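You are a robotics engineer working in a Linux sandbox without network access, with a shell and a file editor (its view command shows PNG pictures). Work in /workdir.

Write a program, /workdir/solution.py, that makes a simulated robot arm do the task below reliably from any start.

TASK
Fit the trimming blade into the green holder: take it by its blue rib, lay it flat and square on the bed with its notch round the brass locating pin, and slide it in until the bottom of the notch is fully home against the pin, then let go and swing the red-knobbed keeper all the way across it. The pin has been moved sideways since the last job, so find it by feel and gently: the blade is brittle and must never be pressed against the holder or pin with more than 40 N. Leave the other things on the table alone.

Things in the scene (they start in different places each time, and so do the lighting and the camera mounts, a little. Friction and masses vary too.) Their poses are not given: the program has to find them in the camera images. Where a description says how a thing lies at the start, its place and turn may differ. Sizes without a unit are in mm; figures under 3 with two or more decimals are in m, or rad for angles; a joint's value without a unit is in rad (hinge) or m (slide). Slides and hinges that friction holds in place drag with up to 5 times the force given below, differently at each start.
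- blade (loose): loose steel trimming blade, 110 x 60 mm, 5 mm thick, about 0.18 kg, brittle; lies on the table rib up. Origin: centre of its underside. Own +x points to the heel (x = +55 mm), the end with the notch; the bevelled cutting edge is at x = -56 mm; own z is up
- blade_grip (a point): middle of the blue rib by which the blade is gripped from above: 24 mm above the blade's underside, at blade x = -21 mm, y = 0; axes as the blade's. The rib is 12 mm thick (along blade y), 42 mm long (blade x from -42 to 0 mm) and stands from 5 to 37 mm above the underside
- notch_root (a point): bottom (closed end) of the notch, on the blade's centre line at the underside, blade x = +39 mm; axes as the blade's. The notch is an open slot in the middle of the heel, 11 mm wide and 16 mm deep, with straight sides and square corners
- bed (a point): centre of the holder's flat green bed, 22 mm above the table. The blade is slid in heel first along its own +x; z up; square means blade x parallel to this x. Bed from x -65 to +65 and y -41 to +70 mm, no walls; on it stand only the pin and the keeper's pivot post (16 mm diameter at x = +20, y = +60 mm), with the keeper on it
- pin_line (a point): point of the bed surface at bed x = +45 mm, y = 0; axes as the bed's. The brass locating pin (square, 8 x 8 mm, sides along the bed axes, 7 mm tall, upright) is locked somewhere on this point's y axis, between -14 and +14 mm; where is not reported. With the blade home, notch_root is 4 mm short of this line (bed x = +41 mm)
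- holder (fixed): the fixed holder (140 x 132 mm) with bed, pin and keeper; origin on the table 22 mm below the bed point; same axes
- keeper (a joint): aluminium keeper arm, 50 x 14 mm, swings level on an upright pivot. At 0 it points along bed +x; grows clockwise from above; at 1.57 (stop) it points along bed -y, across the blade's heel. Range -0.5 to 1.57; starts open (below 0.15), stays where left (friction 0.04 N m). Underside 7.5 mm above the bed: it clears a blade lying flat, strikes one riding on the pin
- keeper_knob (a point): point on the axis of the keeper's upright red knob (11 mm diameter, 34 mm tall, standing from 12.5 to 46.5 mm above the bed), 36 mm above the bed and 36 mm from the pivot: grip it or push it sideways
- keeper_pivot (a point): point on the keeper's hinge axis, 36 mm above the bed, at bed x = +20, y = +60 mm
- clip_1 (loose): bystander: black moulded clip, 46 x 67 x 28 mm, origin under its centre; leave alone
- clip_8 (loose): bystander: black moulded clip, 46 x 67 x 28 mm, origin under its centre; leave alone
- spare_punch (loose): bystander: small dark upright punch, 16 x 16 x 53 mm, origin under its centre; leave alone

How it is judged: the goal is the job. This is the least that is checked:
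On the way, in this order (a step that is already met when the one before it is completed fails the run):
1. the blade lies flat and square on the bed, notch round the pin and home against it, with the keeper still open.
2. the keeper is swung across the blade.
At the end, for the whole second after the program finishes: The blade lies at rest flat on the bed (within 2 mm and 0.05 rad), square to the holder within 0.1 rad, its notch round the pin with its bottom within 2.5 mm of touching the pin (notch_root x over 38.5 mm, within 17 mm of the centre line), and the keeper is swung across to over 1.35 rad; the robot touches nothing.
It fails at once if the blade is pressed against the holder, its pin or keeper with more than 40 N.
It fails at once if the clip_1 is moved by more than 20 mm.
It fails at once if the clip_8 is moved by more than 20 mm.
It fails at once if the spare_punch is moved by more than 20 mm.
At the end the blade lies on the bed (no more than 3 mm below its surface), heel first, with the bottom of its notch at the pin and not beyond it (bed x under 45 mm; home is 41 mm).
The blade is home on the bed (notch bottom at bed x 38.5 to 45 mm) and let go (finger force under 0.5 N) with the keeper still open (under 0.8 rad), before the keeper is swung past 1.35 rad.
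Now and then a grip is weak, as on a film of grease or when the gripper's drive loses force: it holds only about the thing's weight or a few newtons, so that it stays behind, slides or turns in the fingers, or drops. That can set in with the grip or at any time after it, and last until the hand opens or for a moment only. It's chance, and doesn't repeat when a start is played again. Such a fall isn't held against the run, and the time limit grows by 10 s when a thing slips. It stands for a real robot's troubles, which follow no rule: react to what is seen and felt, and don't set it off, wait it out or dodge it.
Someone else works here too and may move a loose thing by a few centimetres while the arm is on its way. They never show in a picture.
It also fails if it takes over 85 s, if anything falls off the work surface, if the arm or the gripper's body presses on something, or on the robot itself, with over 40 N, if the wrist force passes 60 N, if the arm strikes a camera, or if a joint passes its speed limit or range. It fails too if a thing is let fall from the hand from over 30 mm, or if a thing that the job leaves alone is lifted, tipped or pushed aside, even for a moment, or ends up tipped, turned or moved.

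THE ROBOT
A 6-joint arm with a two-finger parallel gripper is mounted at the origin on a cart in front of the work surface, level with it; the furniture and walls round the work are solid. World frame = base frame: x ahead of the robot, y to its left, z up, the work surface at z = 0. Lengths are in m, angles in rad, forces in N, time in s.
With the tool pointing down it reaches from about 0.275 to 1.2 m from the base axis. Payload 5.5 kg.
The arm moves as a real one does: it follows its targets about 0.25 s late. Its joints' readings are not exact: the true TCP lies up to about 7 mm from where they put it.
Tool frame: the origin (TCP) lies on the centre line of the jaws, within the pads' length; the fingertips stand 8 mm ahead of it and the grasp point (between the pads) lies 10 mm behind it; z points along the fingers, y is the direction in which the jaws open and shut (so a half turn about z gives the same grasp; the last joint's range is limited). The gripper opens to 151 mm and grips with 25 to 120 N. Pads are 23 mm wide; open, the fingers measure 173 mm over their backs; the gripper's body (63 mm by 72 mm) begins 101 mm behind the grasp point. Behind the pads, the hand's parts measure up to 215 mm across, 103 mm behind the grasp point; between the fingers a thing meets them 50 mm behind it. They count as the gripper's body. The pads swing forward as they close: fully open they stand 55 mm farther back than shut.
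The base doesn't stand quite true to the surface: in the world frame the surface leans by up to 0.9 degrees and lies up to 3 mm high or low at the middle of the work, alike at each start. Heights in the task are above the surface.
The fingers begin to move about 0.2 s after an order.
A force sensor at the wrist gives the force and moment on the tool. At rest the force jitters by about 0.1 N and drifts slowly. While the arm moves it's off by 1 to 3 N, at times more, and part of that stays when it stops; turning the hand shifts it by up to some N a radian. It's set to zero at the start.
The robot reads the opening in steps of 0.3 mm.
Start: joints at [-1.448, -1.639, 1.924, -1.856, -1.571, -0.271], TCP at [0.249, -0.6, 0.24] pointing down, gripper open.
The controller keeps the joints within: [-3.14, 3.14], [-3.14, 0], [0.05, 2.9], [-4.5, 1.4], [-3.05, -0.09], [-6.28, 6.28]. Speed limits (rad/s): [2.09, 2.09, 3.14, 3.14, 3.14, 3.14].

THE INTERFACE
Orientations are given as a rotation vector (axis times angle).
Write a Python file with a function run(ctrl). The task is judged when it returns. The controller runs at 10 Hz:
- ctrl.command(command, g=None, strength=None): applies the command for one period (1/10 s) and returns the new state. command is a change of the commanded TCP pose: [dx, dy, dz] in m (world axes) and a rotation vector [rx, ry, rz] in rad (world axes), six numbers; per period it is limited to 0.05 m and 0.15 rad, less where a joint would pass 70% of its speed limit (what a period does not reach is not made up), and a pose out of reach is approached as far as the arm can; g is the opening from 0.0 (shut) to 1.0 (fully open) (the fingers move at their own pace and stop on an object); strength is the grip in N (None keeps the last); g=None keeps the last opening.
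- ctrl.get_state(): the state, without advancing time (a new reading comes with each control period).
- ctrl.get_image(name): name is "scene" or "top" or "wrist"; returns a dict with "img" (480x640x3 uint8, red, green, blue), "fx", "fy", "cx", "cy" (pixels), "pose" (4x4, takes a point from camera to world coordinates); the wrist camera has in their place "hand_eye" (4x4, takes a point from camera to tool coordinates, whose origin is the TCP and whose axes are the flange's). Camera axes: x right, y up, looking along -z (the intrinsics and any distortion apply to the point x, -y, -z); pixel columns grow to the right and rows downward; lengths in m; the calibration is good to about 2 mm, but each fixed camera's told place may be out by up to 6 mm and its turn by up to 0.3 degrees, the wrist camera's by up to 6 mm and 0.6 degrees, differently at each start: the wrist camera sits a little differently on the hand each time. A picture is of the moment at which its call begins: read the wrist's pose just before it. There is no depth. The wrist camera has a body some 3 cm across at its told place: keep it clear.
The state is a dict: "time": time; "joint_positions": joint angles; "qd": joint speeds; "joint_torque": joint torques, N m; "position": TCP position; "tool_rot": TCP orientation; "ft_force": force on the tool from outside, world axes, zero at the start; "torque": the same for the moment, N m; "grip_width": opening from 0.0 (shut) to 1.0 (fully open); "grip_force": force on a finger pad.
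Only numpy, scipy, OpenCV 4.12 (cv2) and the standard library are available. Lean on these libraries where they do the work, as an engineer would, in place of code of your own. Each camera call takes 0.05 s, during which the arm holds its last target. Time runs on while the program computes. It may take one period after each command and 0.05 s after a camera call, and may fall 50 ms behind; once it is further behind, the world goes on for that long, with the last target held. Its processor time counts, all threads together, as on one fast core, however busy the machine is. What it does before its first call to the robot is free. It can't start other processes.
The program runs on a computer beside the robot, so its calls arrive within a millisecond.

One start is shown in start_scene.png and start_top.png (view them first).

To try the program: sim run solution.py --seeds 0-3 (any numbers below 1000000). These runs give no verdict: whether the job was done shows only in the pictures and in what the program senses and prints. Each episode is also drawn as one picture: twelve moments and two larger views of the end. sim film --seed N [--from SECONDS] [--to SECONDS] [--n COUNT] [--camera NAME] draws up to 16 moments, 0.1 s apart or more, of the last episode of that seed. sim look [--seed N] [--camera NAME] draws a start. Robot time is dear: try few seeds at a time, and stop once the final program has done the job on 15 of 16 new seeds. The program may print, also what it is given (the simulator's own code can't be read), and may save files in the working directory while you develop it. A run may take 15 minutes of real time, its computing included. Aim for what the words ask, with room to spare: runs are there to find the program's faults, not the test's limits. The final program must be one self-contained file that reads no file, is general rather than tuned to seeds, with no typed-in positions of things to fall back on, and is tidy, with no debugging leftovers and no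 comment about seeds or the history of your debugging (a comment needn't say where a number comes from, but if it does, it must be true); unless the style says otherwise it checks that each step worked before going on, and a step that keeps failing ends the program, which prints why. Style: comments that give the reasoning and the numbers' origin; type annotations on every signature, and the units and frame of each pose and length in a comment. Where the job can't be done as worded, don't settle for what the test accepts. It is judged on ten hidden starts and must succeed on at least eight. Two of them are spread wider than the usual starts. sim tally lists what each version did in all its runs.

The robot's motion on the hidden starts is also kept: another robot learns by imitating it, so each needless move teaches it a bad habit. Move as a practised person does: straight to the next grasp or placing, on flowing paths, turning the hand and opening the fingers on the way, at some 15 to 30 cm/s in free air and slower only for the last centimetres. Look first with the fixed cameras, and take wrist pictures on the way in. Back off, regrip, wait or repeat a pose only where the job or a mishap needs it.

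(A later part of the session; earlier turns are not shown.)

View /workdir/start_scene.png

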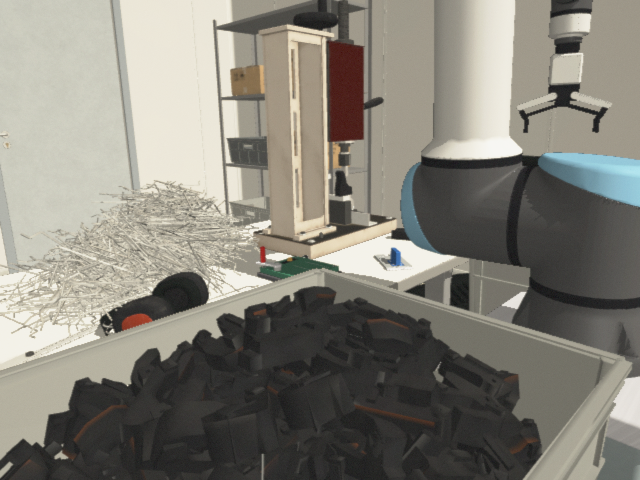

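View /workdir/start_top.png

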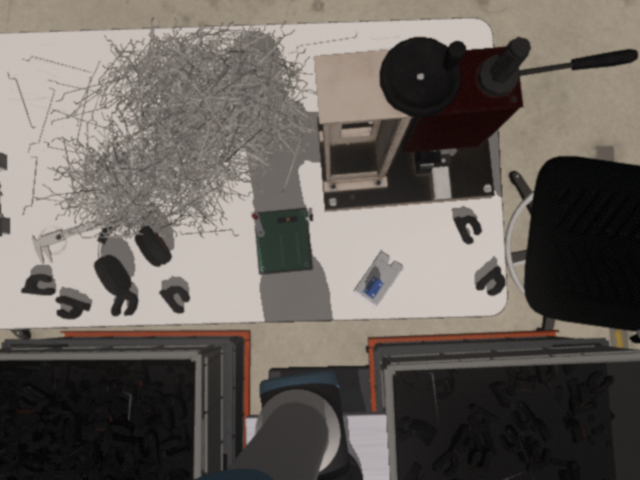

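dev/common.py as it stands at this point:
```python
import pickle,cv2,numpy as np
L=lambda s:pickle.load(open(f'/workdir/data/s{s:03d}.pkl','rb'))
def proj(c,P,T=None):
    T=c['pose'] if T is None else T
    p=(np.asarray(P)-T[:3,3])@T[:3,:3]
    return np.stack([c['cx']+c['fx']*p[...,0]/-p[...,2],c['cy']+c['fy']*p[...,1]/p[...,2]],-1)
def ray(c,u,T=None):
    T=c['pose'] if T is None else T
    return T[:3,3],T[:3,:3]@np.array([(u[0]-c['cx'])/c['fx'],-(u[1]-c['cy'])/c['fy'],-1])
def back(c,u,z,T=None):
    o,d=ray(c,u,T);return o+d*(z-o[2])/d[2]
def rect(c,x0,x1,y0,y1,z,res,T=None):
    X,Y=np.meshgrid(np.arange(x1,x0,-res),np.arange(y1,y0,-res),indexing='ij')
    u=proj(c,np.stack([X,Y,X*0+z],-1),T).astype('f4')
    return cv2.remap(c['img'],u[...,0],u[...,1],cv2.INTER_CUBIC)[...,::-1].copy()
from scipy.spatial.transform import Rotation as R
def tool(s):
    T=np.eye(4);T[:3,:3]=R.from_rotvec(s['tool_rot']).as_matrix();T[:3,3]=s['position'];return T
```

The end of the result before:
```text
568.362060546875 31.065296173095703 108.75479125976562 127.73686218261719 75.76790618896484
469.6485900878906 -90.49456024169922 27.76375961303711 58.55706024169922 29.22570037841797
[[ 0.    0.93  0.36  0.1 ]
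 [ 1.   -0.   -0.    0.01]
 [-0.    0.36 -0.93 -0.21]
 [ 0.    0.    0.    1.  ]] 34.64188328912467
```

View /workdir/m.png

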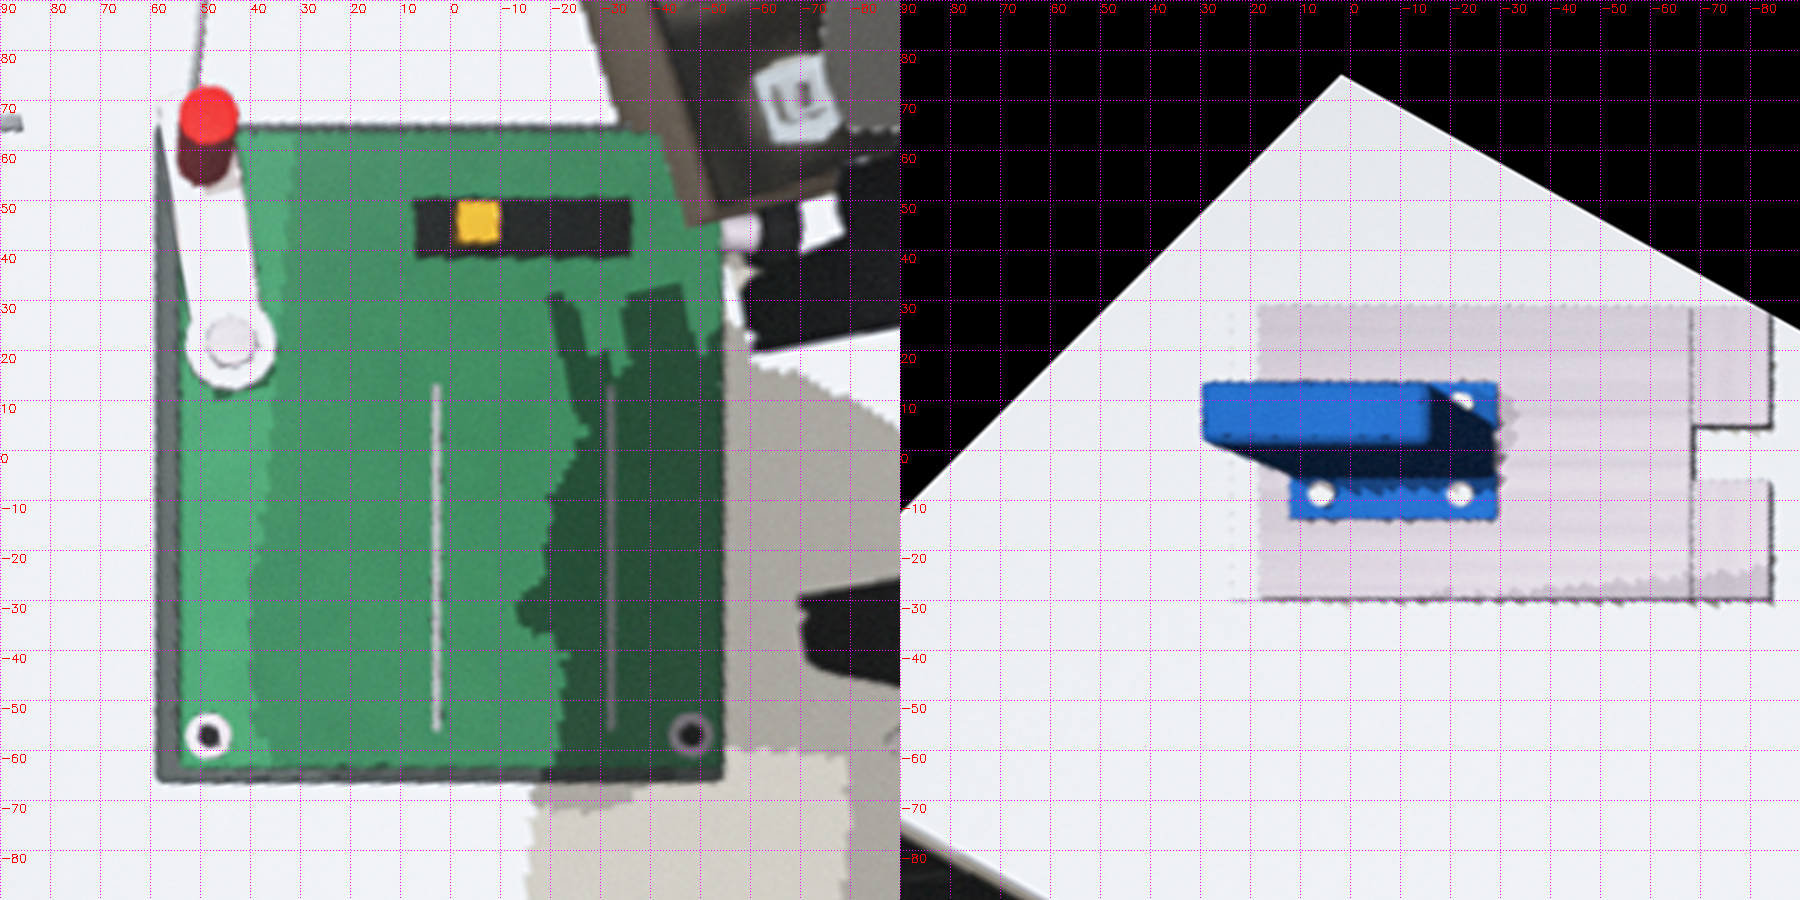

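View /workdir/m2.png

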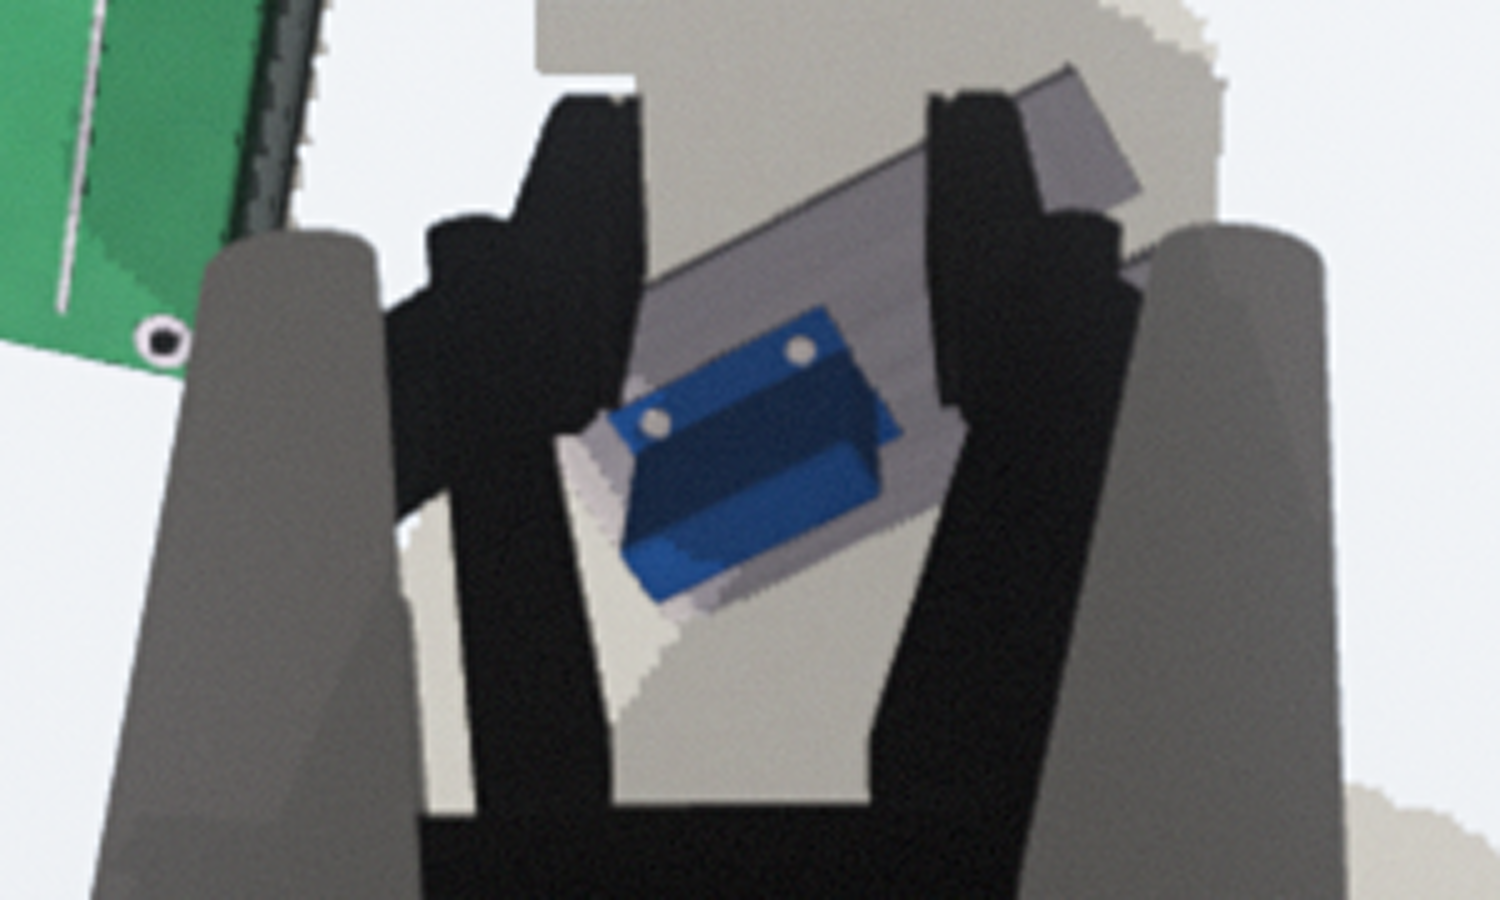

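```bash
cd /workdir; cat > dev/vis.py <<'E'
from __future__ import annotations
import itertools
from dataclasses import dataclass, field
from typing import Any, Callable, NamedTuple, Sequence
import cv2
import numpy as np
from scipy.optimize import least_squares
from scipy.spatial.transform import Rotation
cv2.setNumThreads(1)
Array = np.ndarray
MM = 1e-3

def make_pose(position=(0,0,0), rotvec=(0,0,0)):
    pose = np.eye(4)
    pose[:3, :3] = cv2.Rodrigues(np.array(rotvec, float))[0]
    pose[:3, 3] = position
    return pose

def apply(pose, points):
    return np.asarray(points) @ pose[:3, :3].T + pose[:3, 3]

def yaw_of(pose): return float(np.arctan2(pose[1, 0], pose[0, 0]))

BLUE = np.array([-0.5, -0.5, 1.0])
GREEN = np.array([-0.5, 1.0, -0.5])
DARK = np.full(3, -1 / 3)
ANY = np.zeros(3)

class Solid(NamedTuple):
    corners: Array
    colour: Array = ANY

def box(x, y, z, colour=ANY):
    return Solid(np.array(list(itertools.product(x, y, z))) * MM, colour)

def disc(x, y, radius, colour):
    a = np.linspace(0, 2 * np.pi, 10, endpoint=False)
    return Solid(np.c_[x + radius * np.cos(a), y + radius * np.sin(a), 0 * a] * MM, colour)

BLADE = [box((-55, 39), (-30, 30), (0, 5)), box((30, 55), (5.5, 30), (0, 5)), box((30, 55), (-30, -5.5), (0, 5)),
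         box((-42, 0), (-14, 14), (5, 7), BLUE), box((-42, 0), (-6, 6), (5, 37), BLUE)]
BED = [box((-65, 65), (-41, 70), (-10, 0), GREEN), box((39, 51), (-22, 22), (0, 0), -GREEN),
       *(disc(x, y, 4.6, -GREEN) for x in (-58, 58) for y in (-34, 63))]

@dataclass
class View:
    image: Array
    focal: Array
    centre: Array
    pose: Array
    def project(self, points):
        local = (points - self.pose[:3, 3]) @ self.pose[:3, :3]
        return self.centre + self.focal * local[..., :2] / local[..., 2:] * (-1, 1)
    def on_plane(self, pixel, plane):
        camera = np.linalg.inv(plane) @ self.pose
        ray = camera[:3, :3] @ np.r_[(pixel - self.centre) / self.focal * (1, -1), -1]
        return camera[:3, 3] - ray * camera[2, 3] / ray[2]
    def sample(self, pixels):
        return cv2.remap(self.image, pixels.astype(np.float32), None, cv2.INTER_LINEAR, borderMode=cv2.BORDER_REPLICATE)

class Hull:
    def __init__(self, view, corners):
        pixels = view.project(corners)
        self.start = cv2.convexHull(pixels.astype(np.float32), returnPoints=False)[:, 0]
        self.end = np.roll(self.start, -1)
        sides = pixels[self.end] - pixels[self.start]
        self.lengths = np.linalg.norm(sides, axis=1)
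        self.normals = sides[:, ::-1] * (1, -1) / self.lengths[:, None]
        self.offsets = np.sum(self.normals * pixels[self.start], axis=1)
    def covers(self, pixels, margin):
        return (pixels @ self.normals.T - self.offsets).max(axis=1) < margin

def outline(view, model, pose, occluders):
    hulls = [Hull(view, apply(pose, s.corners)) for s in model]
    out = []
    for solid, hull in zip(model, hulls):
        counts = np.clip(np.round(hull.lengths / 3), 1, 30).astype(int)
        side = np.repeat(np.arange(len(counts)), counts)
        share = np.concatenate([(np.arange(n) + 0.5) / n for n in counts])[:, None]
        points = solid.corners[hull.start[side]] * (1 - share) + solid.corners[hull.end[side]] * share
        pixels = view.project(apply(pose, points))
        seen = np.all((pixels > 3) & (pixels < np.array(view.image.shape[1::-1]) - 4), axis=1)
        for other, oh in zip(model, hulls):
            if other is not solid and (np.array_equal(other.colour, solid.colour) or not solid.colour.any()):
                seen &= ~oh.covers(pixels + hull.normals[side], 0)
        for oh in occluders:
            seen &= ~oh.covers(pixels, 3)
        out.append(np.c_[points, hull.normals[side], np.tile(solid.colour, (len(side), 1))][seen])
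    return np.split(np.vstack(out), [3, 5], axis=1)

def find_edges(view, pixels, normals, colours, reach):
    offsets = np.arange(-reach - 1, reach + 1.25, 0.5)
    profile = view.sample(pixels[:, None] + offsets[:, None] * normals[:, None])
    drop = profile[:, :-2] - profile[:, 2:]
    strength = np.where(colours.any(axis=1)[:, None], np.einsum('nmc,nc->nm', drop, colours), np.abs(drop).mean(axis=2))
    before, here, after = strength[:, :-2], strength[:, 1:-1], strength[:, 2:]
    offsets = offsets[2:-2]
    peak = (here > before) & (here >= after) & (here > 4)
    merit = peak * np.sqrt(np.abs(here)) * np.exp(-(offsets / reach) ** 2)
    best = np.arange(len(pixels)), merit.argmax(axis=1)
    bend = np.minimum(before[best] - 2 * here[best] + after[best], -1e-6)
    return offsets[best[1]] + 0.25 * (before[best] - after[best]) / bend, peak[best]

def fit(view, model, guess, hold, reaches, occluders=()):
    hulls = [Hull(view, c) for c in occluders]
    change = np.zeros(6)
    for reach in reaches:
        pose = guess @ make_pose(change[:3], change[3:])
        points, normals, colours = outline(view, model, pose, hulls)
        if len(points) < 20: return guess, 0.0
        pixels = view.project(apply(pose, points))
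        shift, found = find_edges(view, pixels, normals, colours, reach)
        edges = pixels + shift[:, None] * normals
        def misses(c):
            moved = view.project(apply(guess @ make_pose(c[:3], c[3:]), points))
            return np.sum((moved - edges) * normals, axis=1)
        scale = reach / 4
        change = least_squares(lambda c: np.r_[found * scale * np.arctan(misses(c) / scale), hold * c], change, method='lm', x_scale=[1e-3]*3+[.02]*3, ftol=1e-4, max_nfev=80).x
    return guess @ make_pose(change[:3], change[3:]), float(np.mean(found & (np.abs(misses(change)) < 1)))
E
cat >> dev/common.py <<'E'
def mkview(V,c,s=None,he=None):
    return V.View(c['img'].astype('f4'),np.array([c['fx'],c['fy']]),np.array([c['cx'],c['cy']]),c['pose'] if s is None else tool(s)@(c['hand_eye'] if he is None else he))
def draw(V,view,items,f=3,pad=15,size=None):
    im=cv2.resize(np.clip(view.image,0,255).astype('u1')[...,::-1],None,fx=f,fy=f,interpolation=cv2.INTER_CUBIC);allp=[]
    for model,pose,occ in items:
        p,n,c=V.outline(view,model,pose,[V.Hull(view,o) for o in occ]);u=view.project(V.apply(pose,p));allp.append(u)
        for q in (u+.5)*f-.5: cv2.circle(im,tuple(np.round(q).astype(int)),1,(255,0,255),-1)
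    if size:
        c=(np.vstack(allp).max(0)+np.vstack(allp).min(0))/2*f if len(np.vstack(allp)) else np.array([320,240])*f
        return cv2.getRectSubPix(im,(size,size),(float(round(c[0])),float(round(c[1]))))
    return im
def sheet(ims,n,name='m.png'):
    ims=list(ims)+[ims[0]*0]*(-len(ims)%n)
    cv2.imwrite('/workdir/'+name,np.vstack([np.hstack(ims[i:i+n]) for i in range(0,len(ims),n)]))
E
cat > dev/cal.py <<'E'
import sys,time;sys.path.insert(0,'dev')
from common import *
import vis as V
from scipy.optimize import least_squares
np.set_printoptions(precision=2,suppress=True,linewidth=200)
pics=[];res={}
for f in ('970e','831c'):
    log,ims,top,t=pickle.load(open(f'/workdir/data/ex2_{f}.pkl','rb'))
    s,c=ims[1];T=tool(s)@c['hand_eye'];im=c['img'].astype(int)
    v,u=np.nonzero((im[...,1]-im[...,0]>25)&(im[...,1]-im[...,2]>12));P=np.array([back(c,(a,b),.027,T)[:2] for a,b in zip(u[::3],v[::3])])
    (cx,cy),(w,h),a=cv2.minAreaRect((P*1000).astype('f4'));a=np.radians((a+45)%90-45)
    g=V.make_pose((cx/1e3,cy/1e3,.027),(0,0,a))@V.make_pose((0,-.0145,0))
    obs=[]
    for s,c in ims[:7]:
        view=mkview(V,c,s);t0=time.process_time()
        occ=[V.apply(tool(s),V.box((-14,14),(k*15,k*33),(-100,8)).corners) for k in (1,-1)]
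        p,q=V.fit(view,V.BED,g,np.array([10,10,10,10,10,1.]),(20,8,4,2,2),occ)
        print(p[:3,3]*1e3,np.degrees(R.from_matrix(p[:3,:3]).as_euler('zyx')),round(q,2),round(time.process_time()-t0,3))
        pics.append(draw(V,view,[(V.BED,p,occ)],2,size=480))
        pts,n,col=V.outline(view,V.BED,p,[V.Hull(view,o) for o in occ]);px=view.project(V.apply(p,pts));sh,fo=V.find_edges(view,px,n,col,2);k=fo&(abs(sh)<1)
        obs.append((s,c,pts[k],n[k],(px+sh[:,None]*n)[k]))
    def r(x):
        he=c['hand_eye'].copy();he[:3,3]+=x[:3];he[:3,:3]=R.from_rotvec(x[3:6]).as_matrix()@he[:3,:3]
        B=V.make_pose(g[:3,3]+x[6:9],(x[9],x[10],0))@V.make_pose((0,0,0),(0,0,a+x[11]))
        return np.concatenate([((mkview(V,dict(cc,img=np.zeros(1)),s,he).project(V.apply(B,p))-e)*n).sum(1) for s,cc,p,n,e in obs])
    o=least_squares(r,np.zeros(12));x=o.x
    print('rms',o.fun.std(),'dt',x[:3]*1e3,'dr',np.degrees(x[3:6]),'bed',(g[:3,3]+x[6:9])*1e3,'tilt',x[9:11]*1e3)
    he=c['hand_eye'].copy();he[:3,3]+=x[:3];he[:3,:3]=R.from_rotvec(x[3:6]).as_matrix()@he[:3,:3];res[f]=he
pickle.dump(res,open('data/he.pkl','wb'))
sheet(pics,4)
E
python3 dev/cal.py
```

View /workdir/m.png

```text
[566.12  16.5   19.59] [-14.1    0.86  -0.15] 0.79 0.027
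[565.73  15.88  19.46] [-14.29   0.56   0.83] 0.78 0.023
[567.36  15.64  20.61] [-14.12   0.67   0.63] 0.75 0.021
[565.54  17.14  20.42] [-14.14  -0.59   0.25] 0.77 0.021
[565.68  14.64  19.48] [-14.42   0.74   1.94] 0.79 0.021
[565.01  15.5   19.95] [-14.2   -0.35   0.45] 0.8 0.021
[565.59  15.48  20.73] [-14.25   0.5   -1.24] 0.84 0.019
rms 0.42052529606478284 dt [-1.21 -0.03 -4.61] dr [-0.09  0.21  0.09] bed [565.57  15.61  24.56] tilt [ 7.99 -5.33]
[489.11 138.85  27.09] [-9.18  0.66 -0.7 ] 0.83 0.062
[487.02 137.57  27.47] [-9.19 -0.16  0.67] 0.86 0.021
[486.84 137.32  27.57] [-9.24  0.81  0.22] 0.84 0.02
[486.94 136.78  27.91] [-9.05 -0.13 -0.11] 0.86 0.022
[486.79 138.23  26.54] [-9.38  0.29  1.11] 0.84 0.021
[486.74 134.62  27.56] [-9.16 -0.03  0.96] 0.86 0.022
[489.16 134.89  28.46] [-9.17 -0.23 -1.02] 0.87 0.021
rms 0.4357322903509468 dt [-0.4   1.93  2.04] dr [0.05 0.3  0.23] bed [488.14 136.23  25.59] tilt [ 3.48 -9.66]
```

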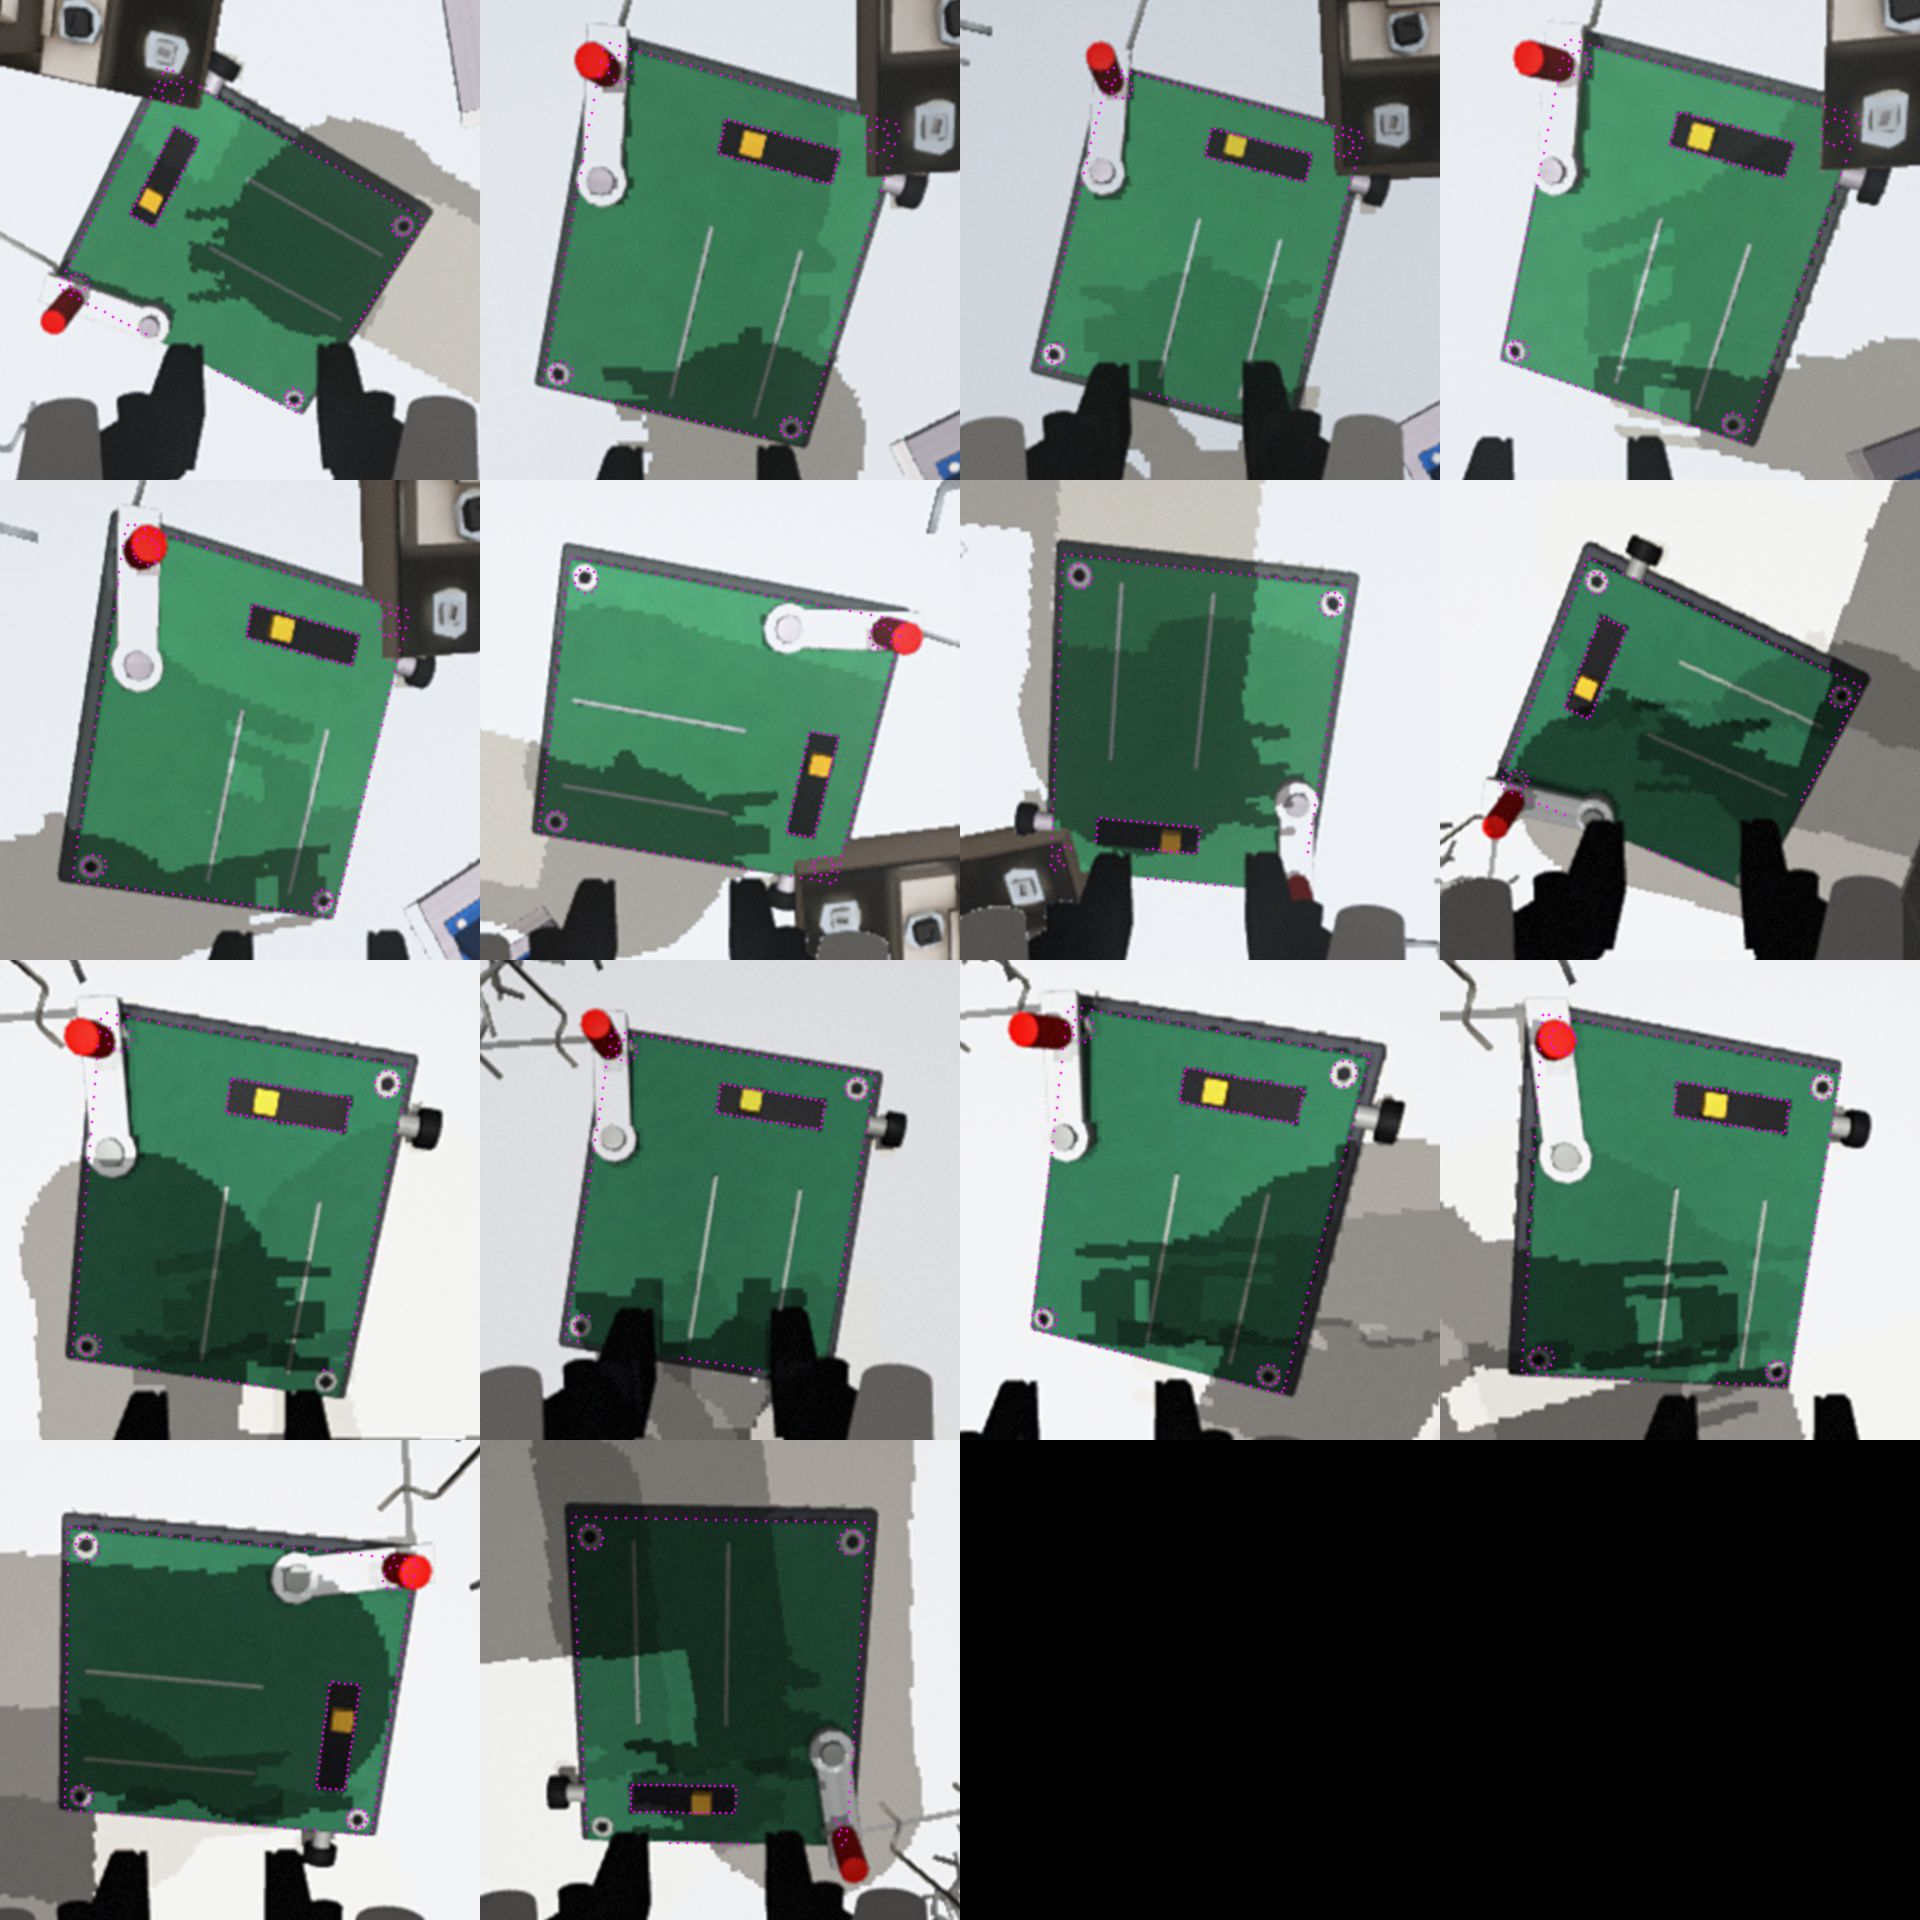

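```bash
cd /workdir; cat >> dev/vis.py <<'E'

def pads(opening):
    half = opening / 2 / MM
    tip = 8 - (80 - np.sqrt(80 ** 2 - half ** 2))
    section = [(half, tip), (half + TH0, tip), (half, tip - 25), (half + TH1, tip - 25)]
    return [Solid(np.array([(x, side * y, z) for x in (-PW, PW) for y, z in section]) * MM, DARK) for side in (-1, 1)]
TH0,TH1,PW=9,12,11.5
def links(opening):
    half = opening / 2 / MM
    return [box((-14,14),(s*(half+1),s*(half+20)),(-25,-100)).corners for s in (-1,1)]+[box((-25,25),(s*(half+18),s*(half+38)),(-35,-110)).corners for s in (-1,1)]
E
cat > dev/cal2.py <<'E'
import sys,time;sys.path.insert(0,'dev')
from common import *
import vis as V
np.set_printoptions(precision=2,suppress=True,linewidth=200)
he=pickle.load(open('data/he.pkl','rb'));pics=[]
for f in ('970e','831c'):
    log,ims,top,t=pickle.load(open(f'/workdir/data/ex2_{f}.pkl','rb'))
    for i,(s,c) in enumerate(ims):
        w=s['grip_width']*.151
        o=[]
        for H in (he[f],c['hand_eye']):
            view=mkview(V,c,s,H)
            p,q=V.fit(view,V.pads(w),tool(s),np.array([100,100,100,1e4,1e4,1e4]),(14,6,3,2))
            o+=[(np.linalg.inv(tool(s))@p)[:3,3]*1e3,round(q,2)]
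        print(f,i,*o)
        if i in (3,10):
            im=draw(V,view,[(V.pads(w),p,[])],4)
            for k in V.links(w): cv2.polylines(im,[cv2.convexHull(((view.project(V.apply(p,k))+.5)*4).astype('i4'))],True,(0,255,255))
            pics.append(im[880:1880,600:1800])
sheet(pics,2)
E
python3 dev/cal2.py
```

View /workdir/m.png

```text
970e 0 [ 0.81  0.1  -0.47] 0.58 [ 1.26 -0.04  3.15] 0.56
970e 1 [ 0.34  0.13 -0.07] 0.59 [ 0.85 -0.01  3.81] 0.59
970e 2 [0.5  0.1  0.83] 0.58 [ 0.99 -0.05  4.93] 0.57
970e 3 [ 0.82  0.12 -1.28] 0.54 [ 1.24 -0.02  2.81] 0.56
970e 4 [ 0.94  0.13 -1.47] 0.56 [ 1.34 -0.02  2.67] 0.57
970e 5 [ 0.83  0.19 -0.78] 0.56 [1.2  0.03 3.62] 0.57
970e 6 [ 0.68  0.09 -0.21] 0.57 [ 1.06 -0.07  4.07] 0.57
970e 7 [0.07 0.14 0.93] 0.66 [ 0.53 -0.02  4.81] 0.64
970e 8 [0.23 0.09 0.91] 0.6 [ 0.64 -0.06  4.72] 0.59
970e 9 [0.24 0.12 0.38] 0.62 [ 0.62 -0.03  4.54] 0.59
970e 10 [0.22 0.11 0.35] 0.59 [ 0.65 -0.05  4.43] 0.61
831c 0 [ 1.39  0.   -0.83] 0.6 [ 0.66 -1.26 -4.03] 0.6
831c 1 [ 1.03  0.03 -0.79] 0.57 [ 0.24 -1.28 -3.23] 0.59
831c 2 [ 1.05  0.05 -0.81] 0.57 [ 0.14 -1.28 -3.09] 0.61
831c 3 [ 1.21  0.02 -1.73] 0.58 [ 0.49 -1.3  -4.68] 0.6
831c 4 [ 1.05  0.06 -0.96] 0.58 [ 0.22 -1.26 -3.4 ] 0.61
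831c 5 [ 1.33 -0.   -1.55] 0.58 [ 0.47 -1.3  -4.27] 0.56
831c 6 [ 1.23 -0.02 -1.27] 0.58 [ 0.54 -1.31 -3.97] 0.57
831c 7 [ 1.02  0.07 -0.71] 0.61 [ 0.2  -1.23 -3.11] 0.61
831c 8 [ 1.42  0.13 -1.82] 0.57 [ 0.74 -1.16 -4.82] 0.59
831c 9 [ 1.22  0.01 -1.28] 0.57 [ 0.43 -1.29 -3.78] 0.58
831c 10 [ 1.06  0.04 -0.89] 0.56 [ 0.24 -1.29 -3.33] 0.59
```

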